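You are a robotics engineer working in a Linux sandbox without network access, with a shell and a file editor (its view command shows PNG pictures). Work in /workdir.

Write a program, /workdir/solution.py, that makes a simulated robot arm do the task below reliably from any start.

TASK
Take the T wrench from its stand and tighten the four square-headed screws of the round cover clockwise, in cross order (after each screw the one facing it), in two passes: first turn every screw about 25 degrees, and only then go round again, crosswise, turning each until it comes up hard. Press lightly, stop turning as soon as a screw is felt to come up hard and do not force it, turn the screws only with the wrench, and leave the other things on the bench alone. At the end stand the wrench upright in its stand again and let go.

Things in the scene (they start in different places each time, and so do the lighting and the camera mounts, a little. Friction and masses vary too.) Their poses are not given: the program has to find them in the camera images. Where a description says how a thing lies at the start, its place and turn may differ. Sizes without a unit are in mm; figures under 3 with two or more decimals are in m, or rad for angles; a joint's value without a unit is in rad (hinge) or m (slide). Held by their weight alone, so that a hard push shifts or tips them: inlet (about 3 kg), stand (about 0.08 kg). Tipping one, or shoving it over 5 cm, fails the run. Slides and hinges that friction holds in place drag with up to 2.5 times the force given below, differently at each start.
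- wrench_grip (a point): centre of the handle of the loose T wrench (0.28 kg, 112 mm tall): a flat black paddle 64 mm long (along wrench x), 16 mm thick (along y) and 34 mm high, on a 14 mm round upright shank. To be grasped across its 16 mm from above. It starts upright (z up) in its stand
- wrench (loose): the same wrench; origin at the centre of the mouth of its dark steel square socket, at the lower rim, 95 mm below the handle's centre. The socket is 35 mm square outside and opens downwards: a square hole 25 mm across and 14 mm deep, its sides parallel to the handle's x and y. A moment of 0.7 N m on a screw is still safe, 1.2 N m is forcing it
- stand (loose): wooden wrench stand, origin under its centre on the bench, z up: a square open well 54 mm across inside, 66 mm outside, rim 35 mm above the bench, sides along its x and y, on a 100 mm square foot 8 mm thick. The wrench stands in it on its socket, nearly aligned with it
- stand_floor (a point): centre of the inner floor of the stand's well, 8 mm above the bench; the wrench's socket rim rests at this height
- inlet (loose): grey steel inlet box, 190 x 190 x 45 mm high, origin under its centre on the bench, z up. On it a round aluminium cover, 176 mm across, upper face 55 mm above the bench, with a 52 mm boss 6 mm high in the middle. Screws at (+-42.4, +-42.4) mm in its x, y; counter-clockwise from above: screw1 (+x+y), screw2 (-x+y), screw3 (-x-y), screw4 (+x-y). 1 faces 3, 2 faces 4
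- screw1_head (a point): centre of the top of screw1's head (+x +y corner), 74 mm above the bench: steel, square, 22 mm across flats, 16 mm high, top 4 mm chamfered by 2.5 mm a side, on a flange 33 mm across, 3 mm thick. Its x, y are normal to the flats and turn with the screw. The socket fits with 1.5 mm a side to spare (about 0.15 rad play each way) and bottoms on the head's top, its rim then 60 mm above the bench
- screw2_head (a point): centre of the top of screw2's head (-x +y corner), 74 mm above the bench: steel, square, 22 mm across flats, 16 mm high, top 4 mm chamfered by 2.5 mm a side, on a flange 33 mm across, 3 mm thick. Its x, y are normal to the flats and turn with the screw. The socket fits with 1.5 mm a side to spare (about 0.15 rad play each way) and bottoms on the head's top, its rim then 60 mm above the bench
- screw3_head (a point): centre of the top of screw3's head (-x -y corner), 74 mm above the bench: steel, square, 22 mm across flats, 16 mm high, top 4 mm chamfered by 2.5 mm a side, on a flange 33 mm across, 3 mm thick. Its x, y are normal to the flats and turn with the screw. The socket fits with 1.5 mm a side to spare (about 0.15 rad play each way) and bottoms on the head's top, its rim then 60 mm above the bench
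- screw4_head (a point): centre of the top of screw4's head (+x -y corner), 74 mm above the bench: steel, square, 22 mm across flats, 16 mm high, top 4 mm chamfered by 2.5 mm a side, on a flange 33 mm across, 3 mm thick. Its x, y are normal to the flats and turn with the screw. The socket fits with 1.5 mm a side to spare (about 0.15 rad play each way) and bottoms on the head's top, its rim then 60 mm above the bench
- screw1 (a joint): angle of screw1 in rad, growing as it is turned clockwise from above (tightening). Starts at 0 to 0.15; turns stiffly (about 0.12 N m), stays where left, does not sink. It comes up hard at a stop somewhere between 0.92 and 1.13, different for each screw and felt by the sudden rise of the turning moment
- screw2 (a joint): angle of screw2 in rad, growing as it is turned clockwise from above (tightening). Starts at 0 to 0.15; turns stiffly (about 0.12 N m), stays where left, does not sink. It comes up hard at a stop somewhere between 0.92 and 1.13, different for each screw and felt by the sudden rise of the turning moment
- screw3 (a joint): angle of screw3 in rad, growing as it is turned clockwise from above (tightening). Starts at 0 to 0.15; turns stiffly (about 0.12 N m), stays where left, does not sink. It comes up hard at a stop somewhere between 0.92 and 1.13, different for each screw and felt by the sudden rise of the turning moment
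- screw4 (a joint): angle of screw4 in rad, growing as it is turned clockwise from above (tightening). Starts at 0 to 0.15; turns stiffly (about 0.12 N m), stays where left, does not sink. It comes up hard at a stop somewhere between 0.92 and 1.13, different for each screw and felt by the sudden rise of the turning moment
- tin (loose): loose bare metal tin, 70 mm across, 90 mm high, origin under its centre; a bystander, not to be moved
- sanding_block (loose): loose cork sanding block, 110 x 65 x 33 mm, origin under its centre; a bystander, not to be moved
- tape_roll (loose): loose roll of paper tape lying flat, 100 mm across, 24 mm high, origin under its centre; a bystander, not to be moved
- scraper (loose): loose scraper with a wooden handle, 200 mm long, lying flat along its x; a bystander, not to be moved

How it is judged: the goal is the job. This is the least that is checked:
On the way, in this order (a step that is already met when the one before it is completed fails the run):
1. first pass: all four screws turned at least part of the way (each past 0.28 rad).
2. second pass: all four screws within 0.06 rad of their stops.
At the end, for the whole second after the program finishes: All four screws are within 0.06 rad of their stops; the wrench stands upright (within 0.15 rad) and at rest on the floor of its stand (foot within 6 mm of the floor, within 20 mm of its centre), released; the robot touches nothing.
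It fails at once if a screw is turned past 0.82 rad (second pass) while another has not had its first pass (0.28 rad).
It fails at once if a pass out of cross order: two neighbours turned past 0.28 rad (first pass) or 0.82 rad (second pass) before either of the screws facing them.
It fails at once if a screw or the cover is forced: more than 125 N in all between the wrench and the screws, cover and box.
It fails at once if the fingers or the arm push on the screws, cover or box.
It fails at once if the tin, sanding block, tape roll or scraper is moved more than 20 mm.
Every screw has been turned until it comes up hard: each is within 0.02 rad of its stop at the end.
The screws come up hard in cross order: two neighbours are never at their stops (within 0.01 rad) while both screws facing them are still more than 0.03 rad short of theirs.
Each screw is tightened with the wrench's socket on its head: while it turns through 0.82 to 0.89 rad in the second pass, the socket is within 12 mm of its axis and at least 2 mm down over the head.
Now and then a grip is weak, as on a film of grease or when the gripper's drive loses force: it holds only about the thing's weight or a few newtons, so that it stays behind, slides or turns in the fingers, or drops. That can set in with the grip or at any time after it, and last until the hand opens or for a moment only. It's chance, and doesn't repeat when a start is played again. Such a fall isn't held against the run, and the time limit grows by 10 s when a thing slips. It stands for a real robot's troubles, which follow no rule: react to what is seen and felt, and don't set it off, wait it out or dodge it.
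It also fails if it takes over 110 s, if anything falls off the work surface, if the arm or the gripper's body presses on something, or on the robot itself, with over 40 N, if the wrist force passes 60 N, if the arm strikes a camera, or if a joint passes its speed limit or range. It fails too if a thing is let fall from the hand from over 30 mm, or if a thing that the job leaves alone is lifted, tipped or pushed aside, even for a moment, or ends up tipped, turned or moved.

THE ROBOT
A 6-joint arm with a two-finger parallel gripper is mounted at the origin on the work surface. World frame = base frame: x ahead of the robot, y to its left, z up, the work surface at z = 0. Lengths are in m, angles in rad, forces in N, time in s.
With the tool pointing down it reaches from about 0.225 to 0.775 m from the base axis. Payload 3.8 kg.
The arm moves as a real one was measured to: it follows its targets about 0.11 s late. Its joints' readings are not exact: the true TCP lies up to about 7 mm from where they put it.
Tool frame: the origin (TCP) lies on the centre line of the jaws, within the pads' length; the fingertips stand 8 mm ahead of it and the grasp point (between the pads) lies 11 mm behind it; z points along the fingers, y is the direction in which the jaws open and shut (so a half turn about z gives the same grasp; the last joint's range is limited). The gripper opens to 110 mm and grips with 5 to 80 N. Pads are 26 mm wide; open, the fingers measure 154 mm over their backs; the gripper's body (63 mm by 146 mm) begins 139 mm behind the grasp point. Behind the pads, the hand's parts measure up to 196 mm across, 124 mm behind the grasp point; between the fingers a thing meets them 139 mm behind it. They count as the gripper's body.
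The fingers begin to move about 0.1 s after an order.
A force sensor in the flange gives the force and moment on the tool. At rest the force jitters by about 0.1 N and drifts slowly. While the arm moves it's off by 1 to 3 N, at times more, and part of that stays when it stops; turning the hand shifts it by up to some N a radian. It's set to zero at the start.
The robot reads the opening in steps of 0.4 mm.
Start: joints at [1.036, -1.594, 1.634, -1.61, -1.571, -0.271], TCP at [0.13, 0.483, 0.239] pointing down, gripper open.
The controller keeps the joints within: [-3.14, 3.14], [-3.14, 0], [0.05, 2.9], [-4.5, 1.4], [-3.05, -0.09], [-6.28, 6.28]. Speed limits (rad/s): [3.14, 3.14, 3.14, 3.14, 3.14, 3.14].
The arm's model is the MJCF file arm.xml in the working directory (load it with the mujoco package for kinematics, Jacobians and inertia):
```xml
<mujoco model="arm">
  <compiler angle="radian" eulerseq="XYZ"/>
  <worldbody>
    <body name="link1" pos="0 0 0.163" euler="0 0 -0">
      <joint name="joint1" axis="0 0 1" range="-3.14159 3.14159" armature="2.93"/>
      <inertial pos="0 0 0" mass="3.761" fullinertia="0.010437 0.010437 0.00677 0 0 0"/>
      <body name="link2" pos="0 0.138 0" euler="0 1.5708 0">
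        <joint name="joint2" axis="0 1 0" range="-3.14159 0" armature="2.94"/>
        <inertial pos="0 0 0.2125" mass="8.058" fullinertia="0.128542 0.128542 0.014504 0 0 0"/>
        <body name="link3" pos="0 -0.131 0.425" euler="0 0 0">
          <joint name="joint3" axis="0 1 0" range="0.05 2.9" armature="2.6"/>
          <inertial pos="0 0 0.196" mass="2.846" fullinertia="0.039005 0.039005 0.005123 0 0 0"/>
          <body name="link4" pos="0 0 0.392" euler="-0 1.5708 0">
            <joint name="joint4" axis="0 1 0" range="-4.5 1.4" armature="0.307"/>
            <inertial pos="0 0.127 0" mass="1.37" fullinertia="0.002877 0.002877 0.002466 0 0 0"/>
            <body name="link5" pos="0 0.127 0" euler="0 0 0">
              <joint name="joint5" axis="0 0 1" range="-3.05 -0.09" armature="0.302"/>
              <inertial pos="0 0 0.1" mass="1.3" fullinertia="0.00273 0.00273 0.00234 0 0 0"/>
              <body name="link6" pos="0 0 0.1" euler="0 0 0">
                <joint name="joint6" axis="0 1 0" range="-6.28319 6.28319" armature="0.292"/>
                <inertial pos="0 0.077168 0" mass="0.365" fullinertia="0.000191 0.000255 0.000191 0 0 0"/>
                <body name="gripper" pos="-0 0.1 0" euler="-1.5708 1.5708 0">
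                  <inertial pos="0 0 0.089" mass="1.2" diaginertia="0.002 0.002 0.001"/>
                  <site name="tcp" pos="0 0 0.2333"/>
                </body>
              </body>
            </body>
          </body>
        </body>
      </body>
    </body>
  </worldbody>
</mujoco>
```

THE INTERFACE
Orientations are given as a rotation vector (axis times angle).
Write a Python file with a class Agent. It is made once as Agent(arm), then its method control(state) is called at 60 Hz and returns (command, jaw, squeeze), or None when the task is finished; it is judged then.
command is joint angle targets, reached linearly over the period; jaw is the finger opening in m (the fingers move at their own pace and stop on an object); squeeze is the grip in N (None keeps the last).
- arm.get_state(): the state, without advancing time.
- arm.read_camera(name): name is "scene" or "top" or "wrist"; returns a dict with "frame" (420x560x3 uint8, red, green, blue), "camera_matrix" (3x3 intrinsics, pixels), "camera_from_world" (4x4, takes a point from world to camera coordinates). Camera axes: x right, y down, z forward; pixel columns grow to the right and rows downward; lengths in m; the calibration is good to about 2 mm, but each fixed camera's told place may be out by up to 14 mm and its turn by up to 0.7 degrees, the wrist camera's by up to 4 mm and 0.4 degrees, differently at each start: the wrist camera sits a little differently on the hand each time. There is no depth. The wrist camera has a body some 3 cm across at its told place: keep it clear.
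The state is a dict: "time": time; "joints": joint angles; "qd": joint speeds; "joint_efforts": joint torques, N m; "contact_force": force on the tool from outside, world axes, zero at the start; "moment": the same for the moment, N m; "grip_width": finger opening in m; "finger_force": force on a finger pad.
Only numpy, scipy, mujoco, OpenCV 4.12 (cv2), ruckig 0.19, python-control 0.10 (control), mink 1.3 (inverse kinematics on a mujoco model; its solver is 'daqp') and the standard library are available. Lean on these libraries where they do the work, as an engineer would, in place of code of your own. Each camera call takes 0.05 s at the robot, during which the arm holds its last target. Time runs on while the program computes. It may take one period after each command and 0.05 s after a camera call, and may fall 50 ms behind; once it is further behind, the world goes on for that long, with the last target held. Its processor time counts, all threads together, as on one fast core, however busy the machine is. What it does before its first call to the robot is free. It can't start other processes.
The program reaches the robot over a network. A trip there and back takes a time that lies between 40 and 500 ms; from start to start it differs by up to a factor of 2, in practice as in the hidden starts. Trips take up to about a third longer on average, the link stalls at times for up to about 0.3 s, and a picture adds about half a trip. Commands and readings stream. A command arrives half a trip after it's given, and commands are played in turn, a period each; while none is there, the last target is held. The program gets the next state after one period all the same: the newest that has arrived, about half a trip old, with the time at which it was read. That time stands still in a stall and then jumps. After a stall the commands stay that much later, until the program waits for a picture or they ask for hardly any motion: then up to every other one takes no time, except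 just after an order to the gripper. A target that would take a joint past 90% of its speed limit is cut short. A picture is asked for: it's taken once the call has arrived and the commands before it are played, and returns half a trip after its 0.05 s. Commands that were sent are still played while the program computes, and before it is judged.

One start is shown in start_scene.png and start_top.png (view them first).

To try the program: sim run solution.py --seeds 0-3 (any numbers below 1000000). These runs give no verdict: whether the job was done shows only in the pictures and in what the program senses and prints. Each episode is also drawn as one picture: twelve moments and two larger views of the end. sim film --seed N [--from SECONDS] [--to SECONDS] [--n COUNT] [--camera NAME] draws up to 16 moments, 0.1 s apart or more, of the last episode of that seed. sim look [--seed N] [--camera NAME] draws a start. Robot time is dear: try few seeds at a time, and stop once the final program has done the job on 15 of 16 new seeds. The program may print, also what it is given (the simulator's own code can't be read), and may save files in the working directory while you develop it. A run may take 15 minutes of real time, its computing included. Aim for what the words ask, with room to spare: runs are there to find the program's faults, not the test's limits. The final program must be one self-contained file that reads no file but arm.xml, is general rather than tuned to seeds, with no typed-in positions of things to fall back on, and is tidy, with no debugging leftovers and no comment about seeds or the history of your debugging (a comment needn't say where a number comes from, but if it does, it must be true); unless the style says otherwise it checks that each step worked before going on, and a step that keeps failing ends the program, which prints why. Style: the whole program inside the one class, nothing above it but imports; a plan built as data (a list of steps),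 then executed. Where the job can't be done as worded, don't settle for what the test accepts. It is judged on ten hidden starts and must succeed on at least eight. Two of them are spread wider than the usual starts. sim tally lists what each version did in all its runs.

View /workdir/start_scene.png

View /workdir/start_top.png

```bash
cd /workdir; ls -la; cat arm.xml; sim --help; sim run --help; sim look --help; sim film --help; nproc; python -V
```

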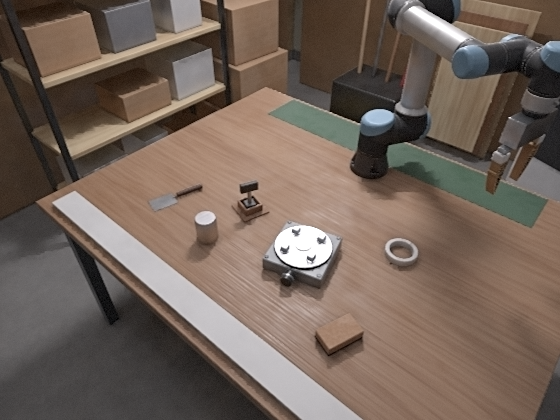

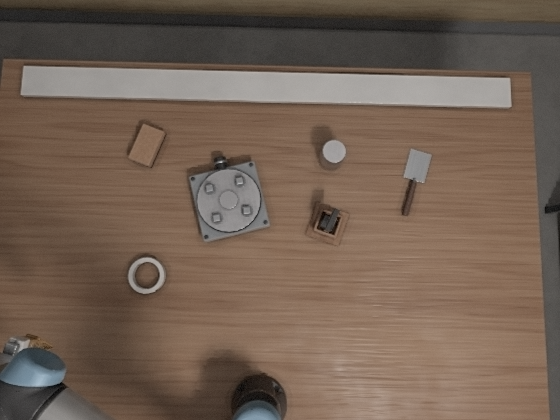

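```text
total 620
drwxr-xr-x  3 agent agent   4096 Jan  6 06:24 .
drwxr-xr-x 23 root  root    4096 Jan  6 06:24 ..
-rw-r--r--  1 agent agent   1907 Jan  1  1970 arm.xml
drwxr-xr-x  2 agent agent   4096 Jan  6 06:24 pics
-rw-r--r--  1 agent agent 338275 Jan  1  1970 start_scene.png
-rw-r--r--  1 agent agent 276140 Jan  1  1970 start_top.png
<mujoco model="arm">
  <compiler angle="radian" eulerseq="XYZ"/>
  <worldbody>
    <body name="link1" pos="0 0 0.163" euler="0 0 -0">
      <joint name="joint1" axis="0 0 1" range="-3.14159 3.14159" armature="2.93"/>
      <inertial pos="0 0 0" mass="3.761" fullinertia="0.010437 0.010437 0.00677 0 0 0"/>
      <body name="link2" pos="0 0.138 0" euler="0 1.5708 0">
        <joint name="joint2" axis="0 1 0" range="-3.14159 0" armature="2.94"/>
        <inertial pos="0 0 0.2125" mass="8.058" fullinertia="0.128542 0.128542 0.014504 0 0 0"/>
        <body name="link3" pos="0 -0.131 0.425" euler="0 0 0">
          <joint name="joint3" axis="0 1 0" range="0.05 2.9" armature="2.6"/>
          <inertial pos="0 0 0.196" mass="2.846" fullinertia="0.039005 0.039005 0.005123 0 0 0"/>
          <body name="link4" pos="0 0 0.392" euler="-0 1.5708 0">
            <joint name="joint4" axis="0 1 0" range="-4.5 1.4" armature="0.307"/>
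            <inertial pos="0 0.127 0" mass="1.37" fullinertia="0.002877 0.002877 0.002466 0 0 0"/>
            <body name="link5" pos="0 0.127 0" euler="0 0 0">
              <joint name="joint5" axis="0 0 1" range="-3.05 -0.09" armature="0.302"/>
              <inertial pos="0 0 0.1" mass="1.3" fullinertia="0.00273 0.00273 0.00234 0 0 0"/>
              <body name="link6" pos="0 0 0.1" euler="0 0 0">
                <joint name="joint6" axis="0 1 0" range="-6.28319 6.28319" armature="0.292"/>
                <inertial pos="0 0.077168 0" mass="0.365" fullinertia="0.000191 0.000255 0.000191 0 0 0"/>
                <body name="gripper" pos="-0 0.1 0" euler="-1.5708 1.5708 0">
                  <inertial pos="0 0 0.089" mass="1.2" diaginertia="0.002 0.002 0.001"/>
                  <site name="tcp" pos="0 0 0.2333"/>
                </body>
              </body>
            </body>
          </body>
        </body>
      </body>
    </body>
  </worldbody>
</mujoco>usage: sim [-h] {run,look,film,tally} ...

positional arguments:
  {run,look,film,tally}

options:
  -h, --help            show this help message and exit
usage: sim run [-h] [--seeds SEEDS] [--film] program

positional arguments:
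  program

options:
  -h, --help     show this help message and exit
  --seeds SEEDS
  --film
usage: sim look [-h] [--seed SEED] [--camera CAMERA]

options:
  -h, --help       show this help message and exit
  --seed SEED
  --camera CAMERA
usage: sim film [-h] [--seed SEED] [--from START] [--to STOP] [--n N]
                [--camera CAMERA]

options:
  -h, --help       show this help message and exit
  --seed SEED
  --from START
  --to STOP
  --n N
  --camera CAMERA
4
Python 3.13.15
```

```bash
cd /workdir; for s in 1 2 3; do sim look --seed $s --camera top; done; sim look --seed 1 --camera wrist; sim look --seed 2; ls -la pics; sim tally
```

```text
picture: /workdir/pics/look_1.png
picture: /workdir/pics/look_2.png
picture: /workdir/pics/look_3.png
picture: /workdir/pics/look_4.png
picture: /workdir/pics/look_5.png
total 1416
drwxr-xr-x 2 agent agent   4096 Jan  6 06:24 .
drwxr-xr-x 3 agent agent   4096 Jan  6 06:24 ..
-rw-r--r-- 1 agent agent 275222 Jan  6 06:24 look_1.png
-rw-r--r-- 1 agent agent 272076 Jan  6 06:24 look_2.png
-rw-r--r-- 1 agent agent 274877 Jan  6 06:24 look_3.png
-rw-r--r-- 1 agent agent 279675 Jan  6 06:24 look_4.png
-rw-r--r-- 1 agent agent 327016 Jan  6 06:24 look_5.png
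no runs yet
```

View /workdir/pics/look_1.png

View /workdir/pics/look_2.png

View /workdir/pics/look_3.png

View /workdir/pics/look_4.png

View /workdir/pics/look_5.png

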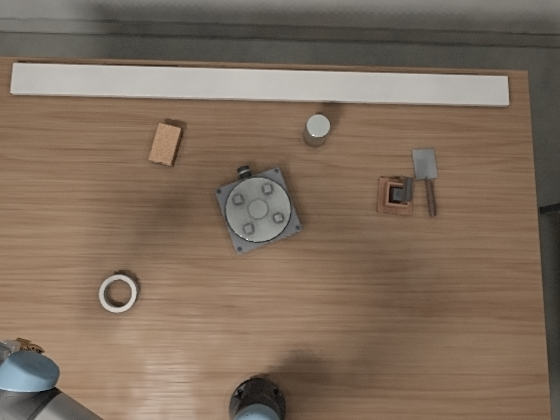

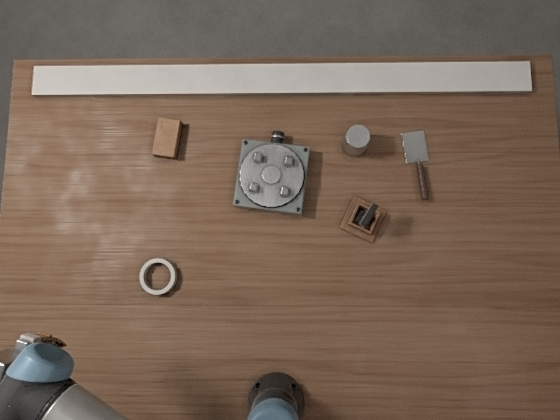

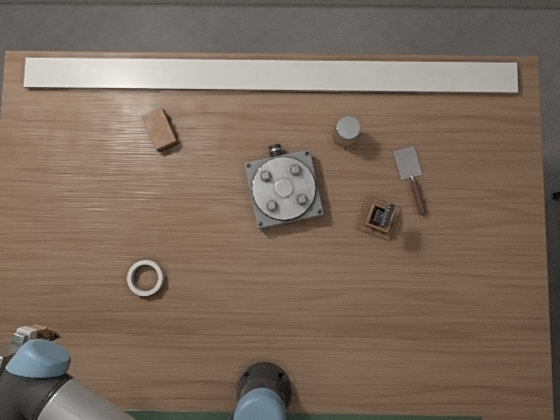

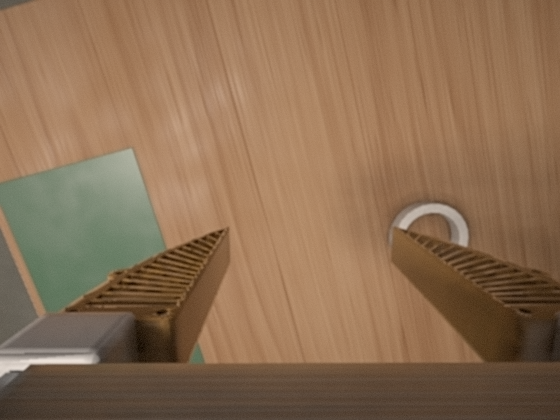

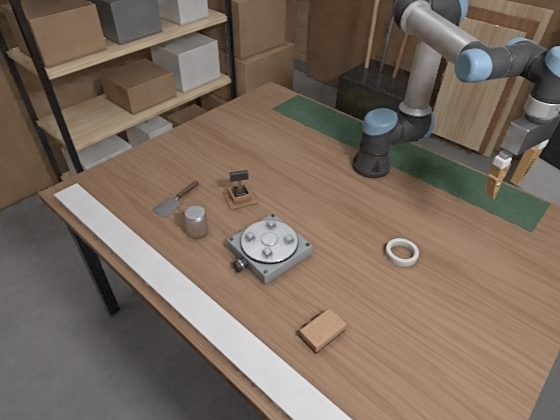

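```bash
cd /workdir; mkdir -p data; cat > probe0.py <<'E'
import numpy as np, pickle, time
class Agent:
    def __init__(s, arm):
        s.arm=arm; s.n=0
        st=arm.get_state(); print(st); s.q=np.array(st['joints'])
        d={}
        for c in ['top','scene','wrist']:
            d[c]=arm.read_camera(c); print(c,d[c]['camera_matrix'],np.linalg.inv(d[c]['camera_from_world']), d[c].keys(), arm.get_state()['time'])
        d['st']=arm.get_state()
        pickle.dump(d,open('data/p0.pkl','wb'))
    def control(s,st):
        s.n+=1
        print(s.n,st['time'],st['grip_width'],st['contact_force'],st['moment'])
        if s.n>20: return None
        return s.q,0.11,20
E
sim run probe0.py --seeds 0; ls data pics
```

```text
seed 0: ran (2.42 s)
  peaks (forces smoothed over 0.04 s; joint_speed as a share of its limit): {'wrist_N': 0.02, 'joint_speed': 0.0}
  printed:
    {'time': 0.0, 'joints': array([ 1.035684, -1.594308,  1.633824, -1.610292, -1.5708  , -0.271332]), 'qd': array([ 1.30248889e-03, -9.34961090e-04, -3.19048811e-03, -8.67313165e-04,
           -2.43707979e-03, -7.73998547e-07]), 'joint_efforts': array([ 5.39014781e-02, -2.30430091e+01, -2.45861617e+01, -2.90765191e+00,
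           -2.11025677e-02,  2.58511455e-02]), 'contact_force': array([0., 0., 0.]), 'moment': array([-7.66158797e-05, -1.07800990e-03,  6.52099402e-04]), 'finger_force': 0.0, 'grip_width': 0.11033100000000001}
    top [[432.23707974   0.         281.24460365]
     [  0.         432.23707974 206.29858317]
     [  0.           0.           1.        ]] [[ 5.32184580e-03 -9.91377567e-01  1.30928216e-01  3.76173166e-01]
     [-9.99985614e-01 -5.18831424e-03  1.36098165e-03 -4.15742216e-02]
     [-6.69949954e-04 -1.30933575e-01 -9.91390917e-01  1.23558973e+00]
     [ 0.00000000e+00  0.00000000e+00  0.00000000e+00  1.00000000e+00]] dict_keys(['frame', 'camera_matrix', 'camera_from_world']) 0.1667
    scene [[417.44356067   0.         275.07311059]
     [  0.         417.44356067 210.67201502]
     [  0.           0.           1.        ]] [[-0.64333676  0.51573005 -0.56580944  1.27521101]
     [ 0.76546825  0.44612704 -0.46371221  0.58691591]
     [ 0.01327257 -0.73143228 -0.68178491  1.00588789]
     [ 0.          0.          0.          1.        ]] dict_keys(['frame', 'camera_matrix', 'camera_from_world']) 0.3833
    wrist [[336.40525701   0.         279.774914  ]
     [  0.         336.40525701 212.03173133]
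     [  0.           0.           1.        ]] [[ 9.65390307e-01 -2.55771972e-01 -5.10122852e-02  1.24581413e-01]
     [-2.60807565e-01 -9.45998980e-01 -1.92523620e-01  5.52944384e-01]
     [ 9.84576238e-04  1.99164827e-01 -9.79965511e-01  4.52349162e-01]
     [ 0.00000000e+00  0.00000000e+00  0.00000000e+00  1.00000000e+00]] dict_keys(['frame', 'camera_matrix', 'camera_from_world']) 0.6167
    1 0.6167 0.11033100000000001 [ 0.13804075 -0.15006934  0.25270543] [-0.01617833  0.01019489 -0.00169499]
    2 0.625 0.11033100000000001 [-0.13218393  0.00954903 -0.07013444] [ 0.01138444 -0.01734911 -0.00380796]
    3 0.6417 0.11033100000000001 [-0.11817973  0.00656347  0.20785677] [-0.00653931  0.00563202  0.0022269 ]
    4 0.6583 0.11033100000000001 [-0.15090101 -0.03649504  0.00393003] [0.0206206  0.00722006 0.00073045]
    5 0.6917 0.11033100000000001 [-0.18166258 -0.03401366  0.12710725] [ 0.00969859  0.0196522  -0.00907654]
    6 0.6917 0.11033100000000001 [-0.18166258 -0.03401366  0.12710725] [ 0.00969859  0.0196522  -0.00907654]
    7 0.7083 0.11033100000000001 [-0.09587457 -0.17131839 -0.01312505] [-0.00272887  0.00643435  0.01054863]
    8 0.7167 0.11033100000000001 [0.02501116 0.08259325 0.08067257] [ 0.01842221 -0.00323888 -0.0053309 ]
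    9 0.7167 0.11033100000000001 [0.02501116 0.08259325 0.08067257] [ 0.01842221 -0.00323888 -0.0053309 ]
    10 0.7583 0.11033100000000001 [-0.01430425  0.14423954  0.15265932] [-0.00154045  0.00106195 -0.00292985]
    11 0.7833 0.11033100000000001 [-0.20276114  0.24316866 -0.07618947] [-0.00145712 -0.00797446  0.01039232]
    12 0.8083 0.11033100000000001 [ 0.11581424 -0.22767153  0.11766609] [ 0.00283028 -0.00288872  0.00761759]
    13 0.825 0.11033100000000001 [-0.09923685 -0.03303206 -0.07590729] [ 0.01208251 -0.00303243 -0.00839116]
    14 0.8417 0.11033100000000001 [ 0.10315666 -0.05630664 -0.15478628] [ 0.00136887  0.00057551 -0.01311302]
    15 0.8583 0.11033100000000001 [ 0.01409228 -0.33035661  0.15870839] [ 0.00238696 -0.00439763  0.0208877 ]
    16 0.8583 0.11033100000000001 [ 0.01409228 -0.33035661  0.15870839] [ 0.00238696 -0.00439763  0.0208877 ]
    17 0.875 0.11033100000000001 [0.09834363 0.21668331 0.12423946] [-0.00574193 -0.01511142  0.00214375]
    18 0.9 0.109962 [0.0373954  0.01432999 0.1978801 ] [ 0.00596405 -0.0026334  -0.01062645]
    19 0.9167 0.109962 [0.16270158 0.22292243 0.14545088] [ 0.0106564  0.0032756 -0.0068392]
    20 0.9333 0.109962 [-0.02210652  0.11051283 -0.28120029] [-0.01024648 -0.00093024  0.00251525]
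    21 0.95 0.109962 [-0.0082967  -0.30888479  0.21957733] [ 0.00121913  0.0102173  -0.01193105]
seed 0 drawn, picture: /workdir/pics/film_1_0.png
1 run
data:
p0.pkl

pics:
film_1_0.png
look_1.png
look_2.png
look_3.png
look_4.png
look_5.png
```

```bash
cd /workdir; cat > k.py <<'E'
import mujoco, numpy as np, pickle
np.set_printoptions(precision=4,suppress=True)
m=mujoco.MjModel.from_xml_path('arm.xml'); d=mujoco.MjData(m)
def fk(q):
    d.qpos[:]=q; mujoco.mj_kinematics(m,d); T=np.eye(4); T[:3,:3]=d.site_xmat[0].reshape(3,3); T[:3,3]=d.site_xpos[0]; return T
if __name__=='__main__':
    D=pickle.load(open('data/p0.pkl','rb'))
    T=fk(D['st']['joints']); print(T)
    print(np.linalg.inv(T)@np.linalg.inv(D['wrist']['camera_from_world']))
    import cv2
    cv2.imwrite('pics/a.png',cv2.resize(D['top']['frame'][80:300,100:460,::-1],None,fx=4,fy=4,interpolation=cv2.INTER_CUBIC))
E
python k.py
```

View /workdir/pics/a.png

```text
[[-0.2608 -0.9654 -0.      0.1304]
 [-0.9654  0.2608  0.      0.4827]
 [-0.      0.     -1.      0.2391]
 [ 0.      0.      0.      1.    ]]
[[ 0.      0.98    0.1992 -0.0663]
 [-1.      0.0002 -0.001   0.0239]
 [-0.001  -0.1992  0.98   -0.2132]
 [ 0.      0.      0.      1.    ]]
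```

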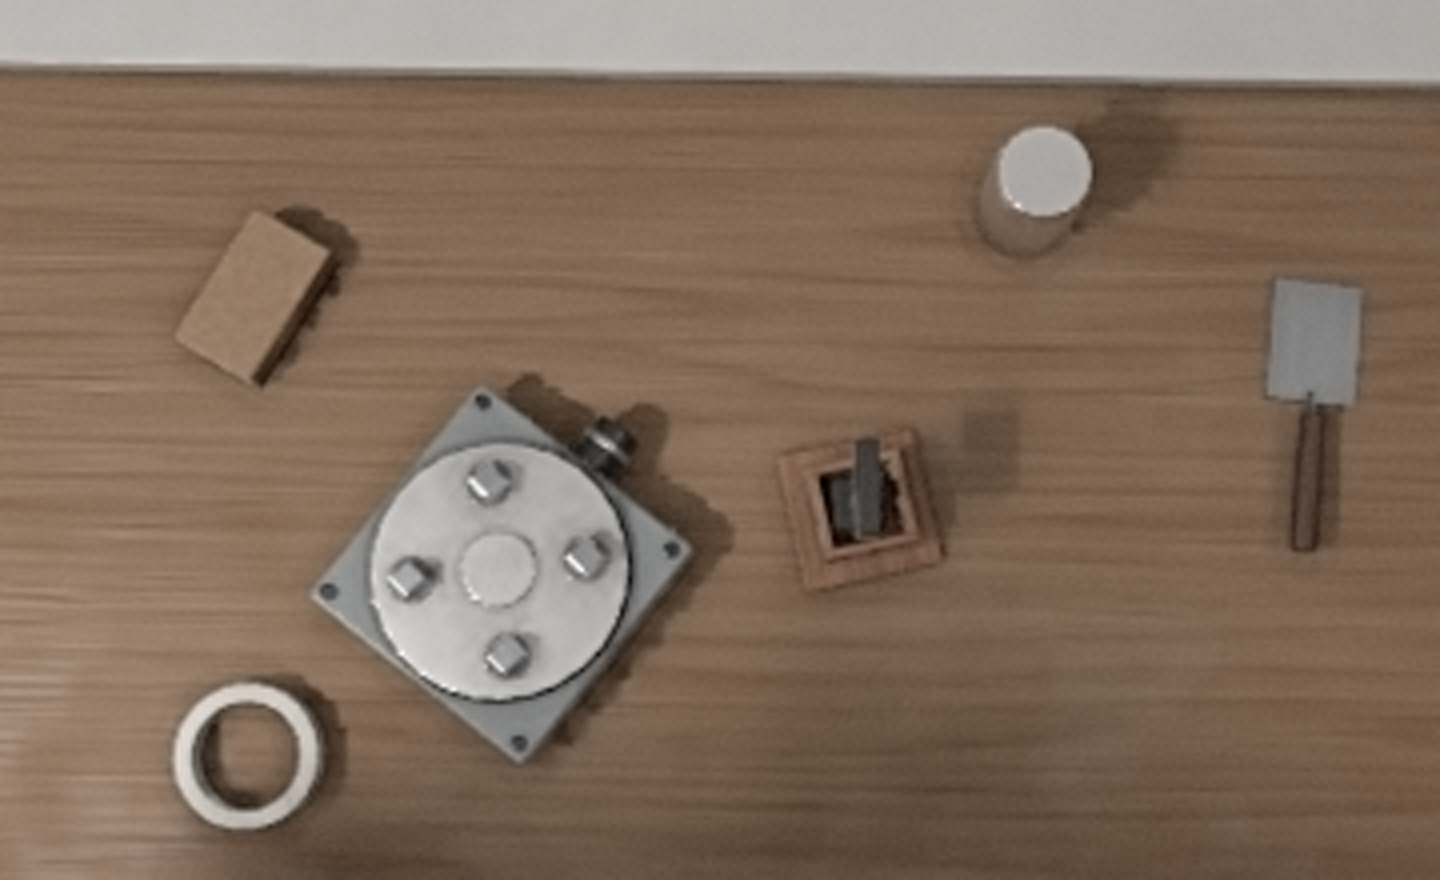

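```bash
cd /workdir; for s in $(seq 10 33); do p=$(sim look --seed $s --camera top | awk '{print $2}'); mv $p data/top_$s.png; done
python -c "
import cv2,numpy as np
I=[cv2.imread(f'data/top_{s}.png')[60:330,90:490] for s in range(10,34)]
cv2.imwrite('pics/a.png',np.vstack([np.hstack(I[i:i+4]) for i in range(0,24,4)]))"
```

View /workdir/pics/a.png

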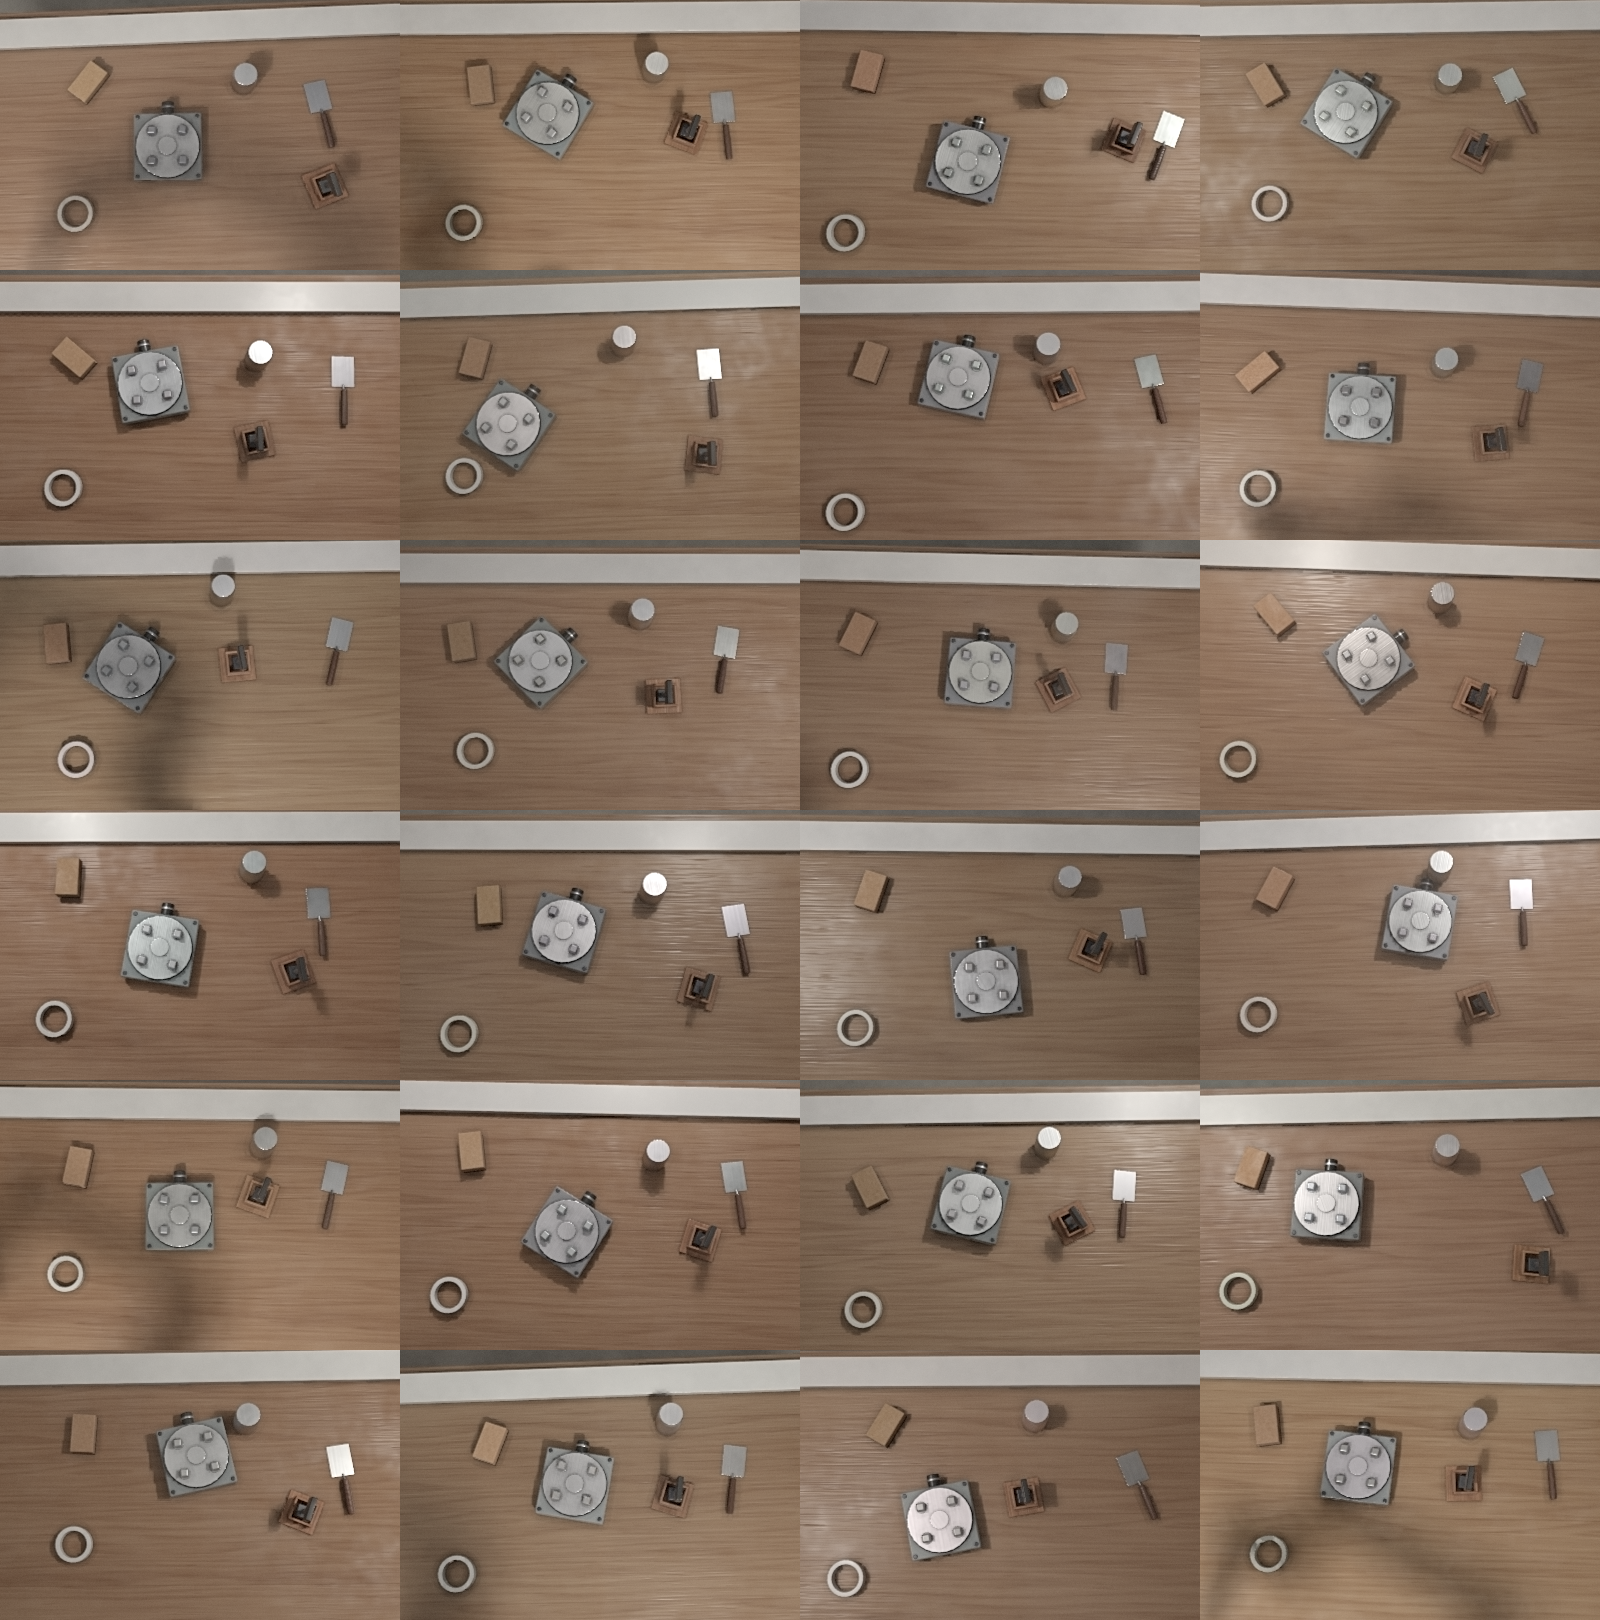

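```bash
cd /workdir; cat > coarse.py <<'E'
import numpy as np, cv2
def project(view,P):
    c=P@view['camera_from_world'][:3,:3].T+view['camera_from_world'][:3,3]
    u=c@view['camera_matrix'].T
    return u[...,:2]/u[...,2:]
def plan_view(view,z,x,y):
    X,Y=np.meshgrid(x,y,indexing='ij')
    uv=project(view,np.stack([X,Y,np.full_like(X,z)],-1)).astype(np.float32)
    return cv2.remap(view['frame'],uv[...,0],uv[...,1],cv2.INTER_LINEAR).astype(np.float32)
def coarse(view):
    step=.003
    x=np.arange(.1,.95,step); y=np.arange(-.75,.75,step)
    im=plan_view(view,.045,x,y)
    lum=im.mean(2); warm=(im[...,0]-im[...,2])/(im.sum(2)+10)
    wood=np.median(warm[lum>0]); L=np.median(lum[lum>0])
    grey=np.clip(2-3*warm/wood,0,1)*(lum>0)
    def ring(a,r0,r1):
        n=int(r1/step); g=np.hypot(*np.mgrid[-n:n+1,-n:n+1])*step
        k=((g>=r0)&(g<=r1)).astype(np.float32)
        return cv2.filter2D(a.astype(np.float32),-1,k/k.sum())
    X,Y=np.meshgrid(x,y,indexing='ij'); r=np.hypot(X,Y); reach=(r>.22)&(r<.8)
    s=(ring(grey*(lum>.5*L),0,.095)-ring(grey,.135,.16))*reach
    i=np.unravel_index(s.argmax(),s.shape); inlet=np.array([X[i],Y[i]]); s1=s[i]
    dark=np.clip(2.5-2.5*lum/L,0,1)*np.clip(2-2*warm/wood,0,1)
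    s=(ring(dark,0,.027)-ring(grey,.045,.07))*reach*(np.hypot(X-inlet[0],Y-inlet[1])>.14)
    i=np.unravel_index(s.argmax(),s.shape); st=np.array([X[i],Y[i]]); s2=s[i]
    s[np.hypot(X-st[0],Y-st[1])<.05]=0
    return inlet,st,s1,s2,s.max()
if __name__=='__main__':
    import pickle,time
    v=pickle.load(open('data/p0.pkl','rb'))['top']; I=[]
    for k in range(10,34):
        f=cv2.imread(f'data/top_{k}.png'); v['frame']=f[...,::-1].copy()
        t=time.process_time(); r=coarse(v); print(k,np.round(np.hstack(r),3),round(time.process_time()-t,3))
        for p in r[:2]: cv2.circle(f,tuple(project(v,np.r_[p,.045]).astype(int)),3,(0,0,255),-1)
        I.append(f[60:330,90:490])
    cv2.imwrite('pics/a.png',np.vstack([np.hstack(I[i:i+4]) for i in range(0,24,4)]))
E
python coarse.py; python -c "
import ruckig,mink; print([x for x in dir(ruckig) if x[0]!='_']); help(mink.solve_ik)"
```

```text
10 [0.535 0.027 0.1   0.735 0.993 1.    1.   ] 0.158
11 [0.625 0.081 0.19  0.747 0.997 1.    1.   ] 0.045
12 [0.493 0.024 0.226 0.744 0.997 1.    0.992] 0.045
13 [0.631 0.087 0.169 0.747 0.999 1.    1.   ] 0.045
14 [0.634 0.078 0.124 0.747 0.992 1.    1.   ] 0.046
15 [0.517 0.183 0.1   0.741 0.954 1.    1.   ] 0.046
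16 [0.643 0.051 0.145 0.747 0.992 1.    1.   ] 0.046
17 [0.559 0.048 0.211 0.747 0.998 1.    0.995] 0.044
18 [0.589 0.135 0.13  0.747 0.983 1.    1.   ] 0.044
19 [0.604 0.102 0.178 0.747 0.998 1.    1.   ] 0.045
20 [ 0.574 -0.009  0.19   0.747  0.992  1.     1.   ] 0.045
21 [0.613 0.024 0.232 0.747 0.986 1.    0.989] 0.044
22 [0.565 0.048 0.196 0.747 0.989 1.    1.   ] 0.044
23 [0.61  0.036 0.19  0.747 0.985 1.    1.   ] 0.043
24 [ 0.466 -0.024  0.178  0.747  0.99   1.     1.   ] 0.044
25 [ 0.631 -0.117  0.19   0.747  0.968  1.     1.   ] 0.045
26 [ 0.565 -0.006  0.163  0.747  0.997  1.     1.   ] 0.043
27 [0.52  0.027 0.226 0.744 0.989 1.    0.992] 0.042
28 [0.598 0.018 0.157 0.747 0.978 1.    1.   ] 0.044
29 [0.604 0.144 0.124 0.747 0.974 1.    1.   ] 0.044
30 [ 0.646 -0.051  0.1    0.744  0.98   1.     1.   ] 0.043
31 [0.568 0.006 0.1   0.741 1.    1.    1.   ] 0.043
32 [0.469 0.102 0.19  0.747 0.989 1.    1.   ] 0.043
33 [0.616 0.054 0.208 0.747 0.996 1.    1.   ] 0.043
Traceback (most recent call last):
  File "<string>", line 2, in <module>
    import ruckig,mink; print([x for x in dir(ruckig) if x[0]!='_']); help(mink.solve_ik)
    ^^^^^^^^^^^^^^^^^^
ImportError: libstdc++.so.6: cannot open shared object file: No such file or directory
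```

View /workdir/pics/a.png

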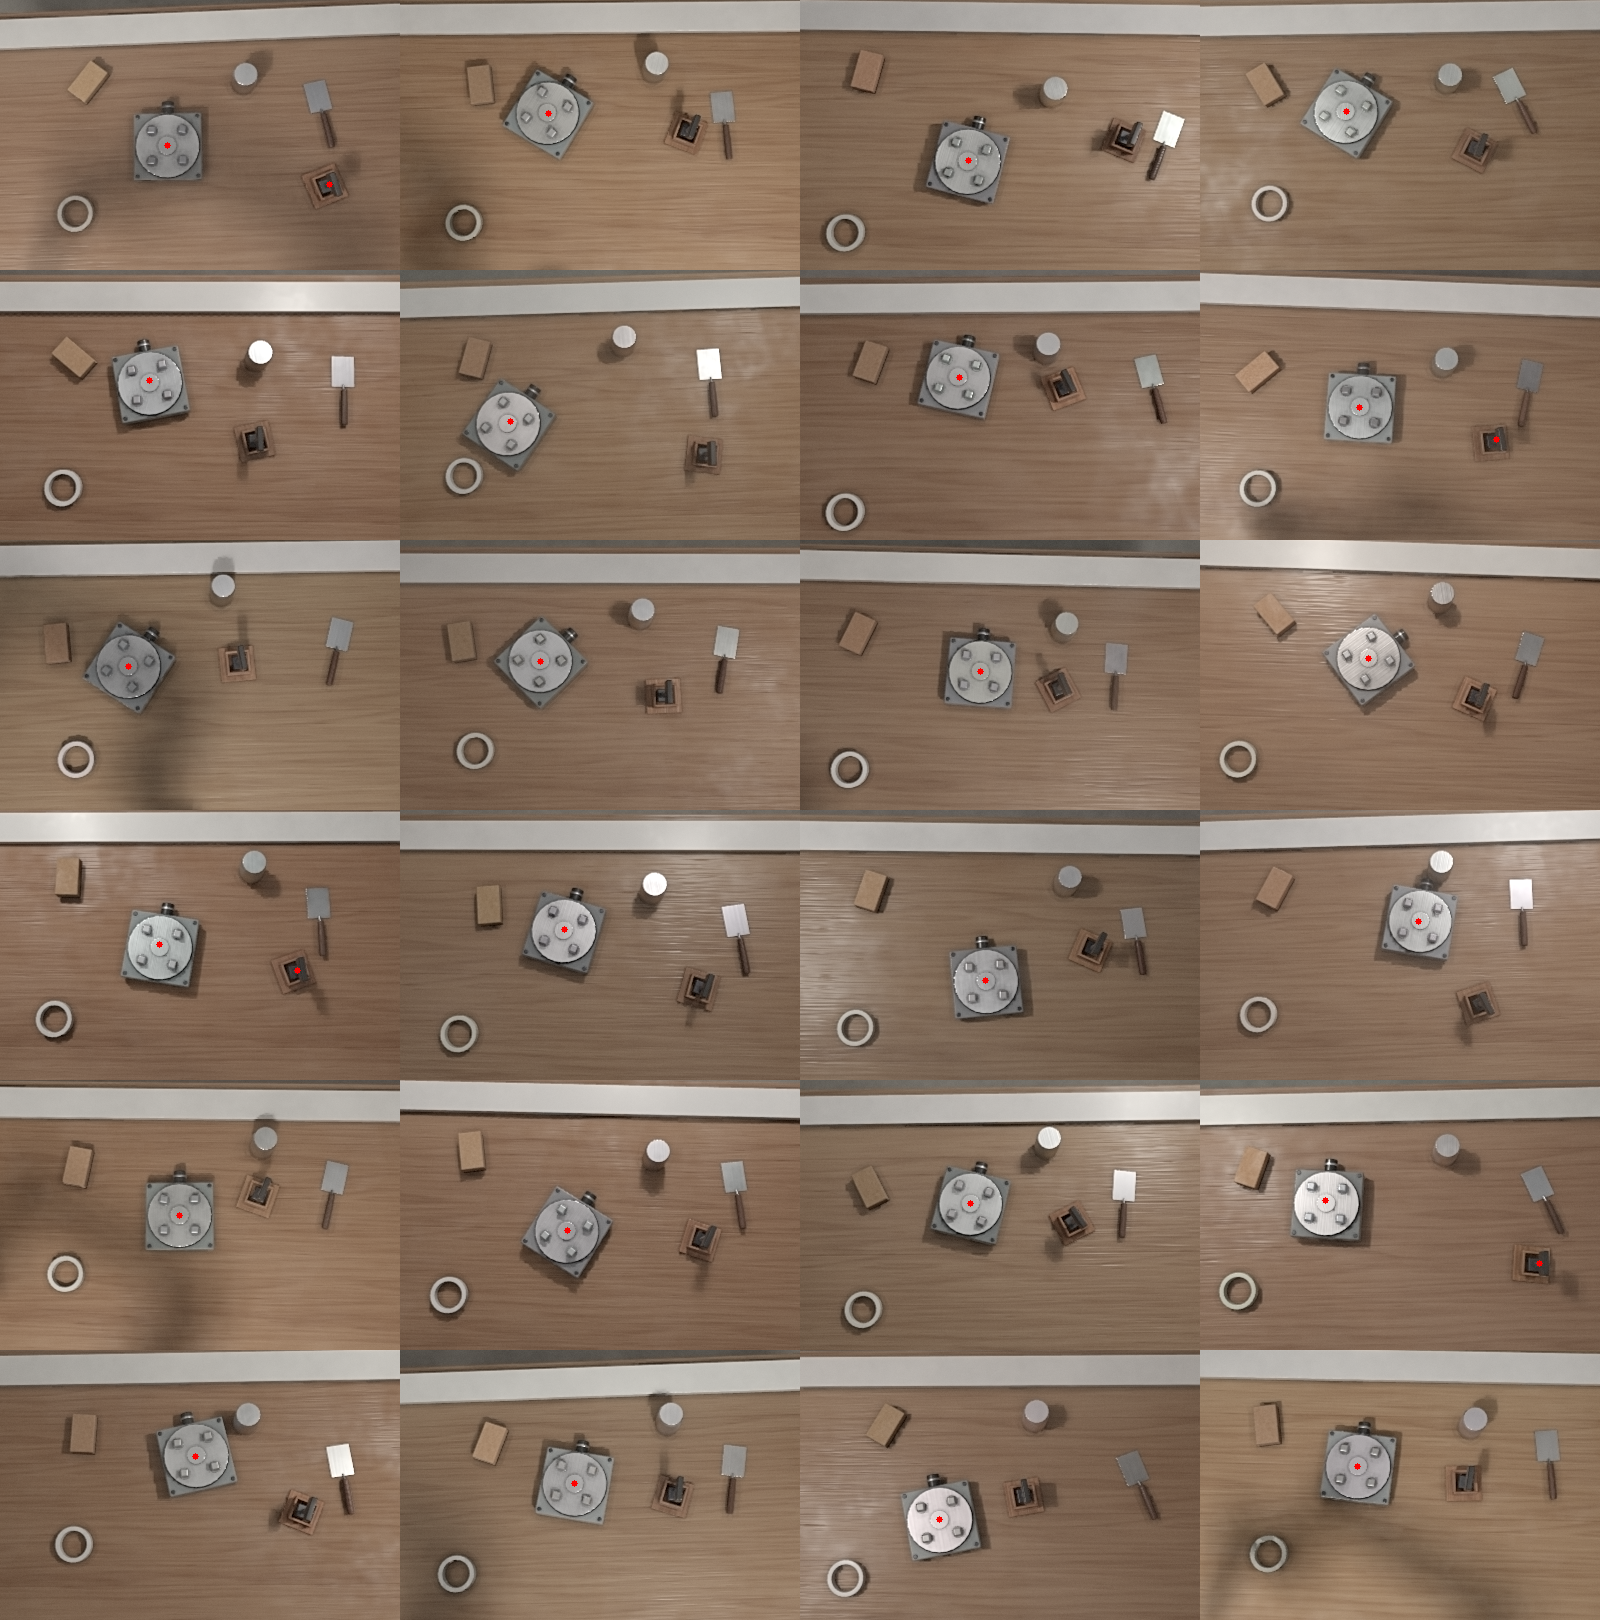

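```bash
cd /workdir; python - <<'E'
s=open('coarse.py').read()
s=s.replace("s=(ring(dark,0,.027)-ring(grey,.045,.07))*reach","s=ring(dark,0,.027)*np.clip(1-2*ring(grey,.05,.075),0,1)*(ring(lum==0,0,.08)<.01)*reach")
s=s.replace("x=np.arange(.1,.95,step); y=np.arange(-.75,.75,step)","x=np.arange(0,.95,step); y=np.arange(-.9,.9,step)")
s=s.replace("dark=np.clip(2.5-2.5*lum/L,0,1)*np.clip(2-2*warm/wood,0,1)","dark=np.clip(3-3*lum/L,0,1)*np.clip(2-2*warm/wood,0,1)")
open('coarse.py','w').write(s)
E
python coarse.py
```

```text
10 [ 0.534  0.027  0.429 -0.42   0.992  0.745  0.277] 0.195
11 [ 0.627  0.081  0.582 -0.312  0.996  0.664  0.296] 0.062
12 [ 0.495  0.024  0.564 -0.417  0.997  0.43   0.102] 0.063
13 [ 0.63   0.087  0.534 -0.279  1.     0.67   0.19 ] 0.061
14 [ 0.633  0.078  0.471 -0.222  0.993  0.724  0.101] 0.064
15 [ 0.519  0.183  0.432 -0.36   0.956  0.56   0.116] 0.064
16 [ 0.642  0.051  0.624 -0.246  0.996  0.658  0.096] 0.063
17 [ 0.561  0.048  0.468 -0.33   0.998  0.729  0.238] 0.064
18 [ 0.588  0.135  0.609 -0.174  0.985  0.66   0.225] 0.064
19 [ 0.603  0.102  0.516 -0.246  0.998  0.599  0.074] 0.064
20 [ 0.573 -0.009  0.537 -0.234  0.99   0.533  0.152] 0.063
21 [ 0.615  0.024  0.51  -0.279  0.985  0.636  0.08 ] 0.064
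22 [ 0.558  0.048  0.495 -0.336  0.992  0.855  0.087] 0.066
23 [ 0.609  0.036  0.45  -0.348  0.987  0.676  0.11 ] 0.062
24 [ 0.465 -0.024  0.567 -0.327  0.992  0.553  0.161] 0.067
25 [ 0.63  -0.117  0.405 -0.291  0.967  0.581  0.104] 0.065
26 [ 0.564 -0.006  0.633 -0.231  0.998  0.618  0.244] 0.066
27 [ 0.522  0.027  0.504 -0.351  0.991  0.713  0.097] 0.066
28 [ 0.597  0.018  0.555 -0.273  0.979  0.664  0.075] 0.065
29 [ 0.603  0.144  0.432 -0.447  0.976  0.86   0.104] 0.066
30 [ 0.645 -0.051  0.495 -0.354  0.981  0.48   0.132] 0.065
31 [ 0.567  0.006  0.546 -0.273  0.999  0.707  0.149] 0.067
32 [ 0.468  0.102  0.543 -0.129  0.992  0.587  0.222] 0.065
33 [ 0.615  0.054  0.582 -0.249  0.991  0.726  0.329] 0.065
```

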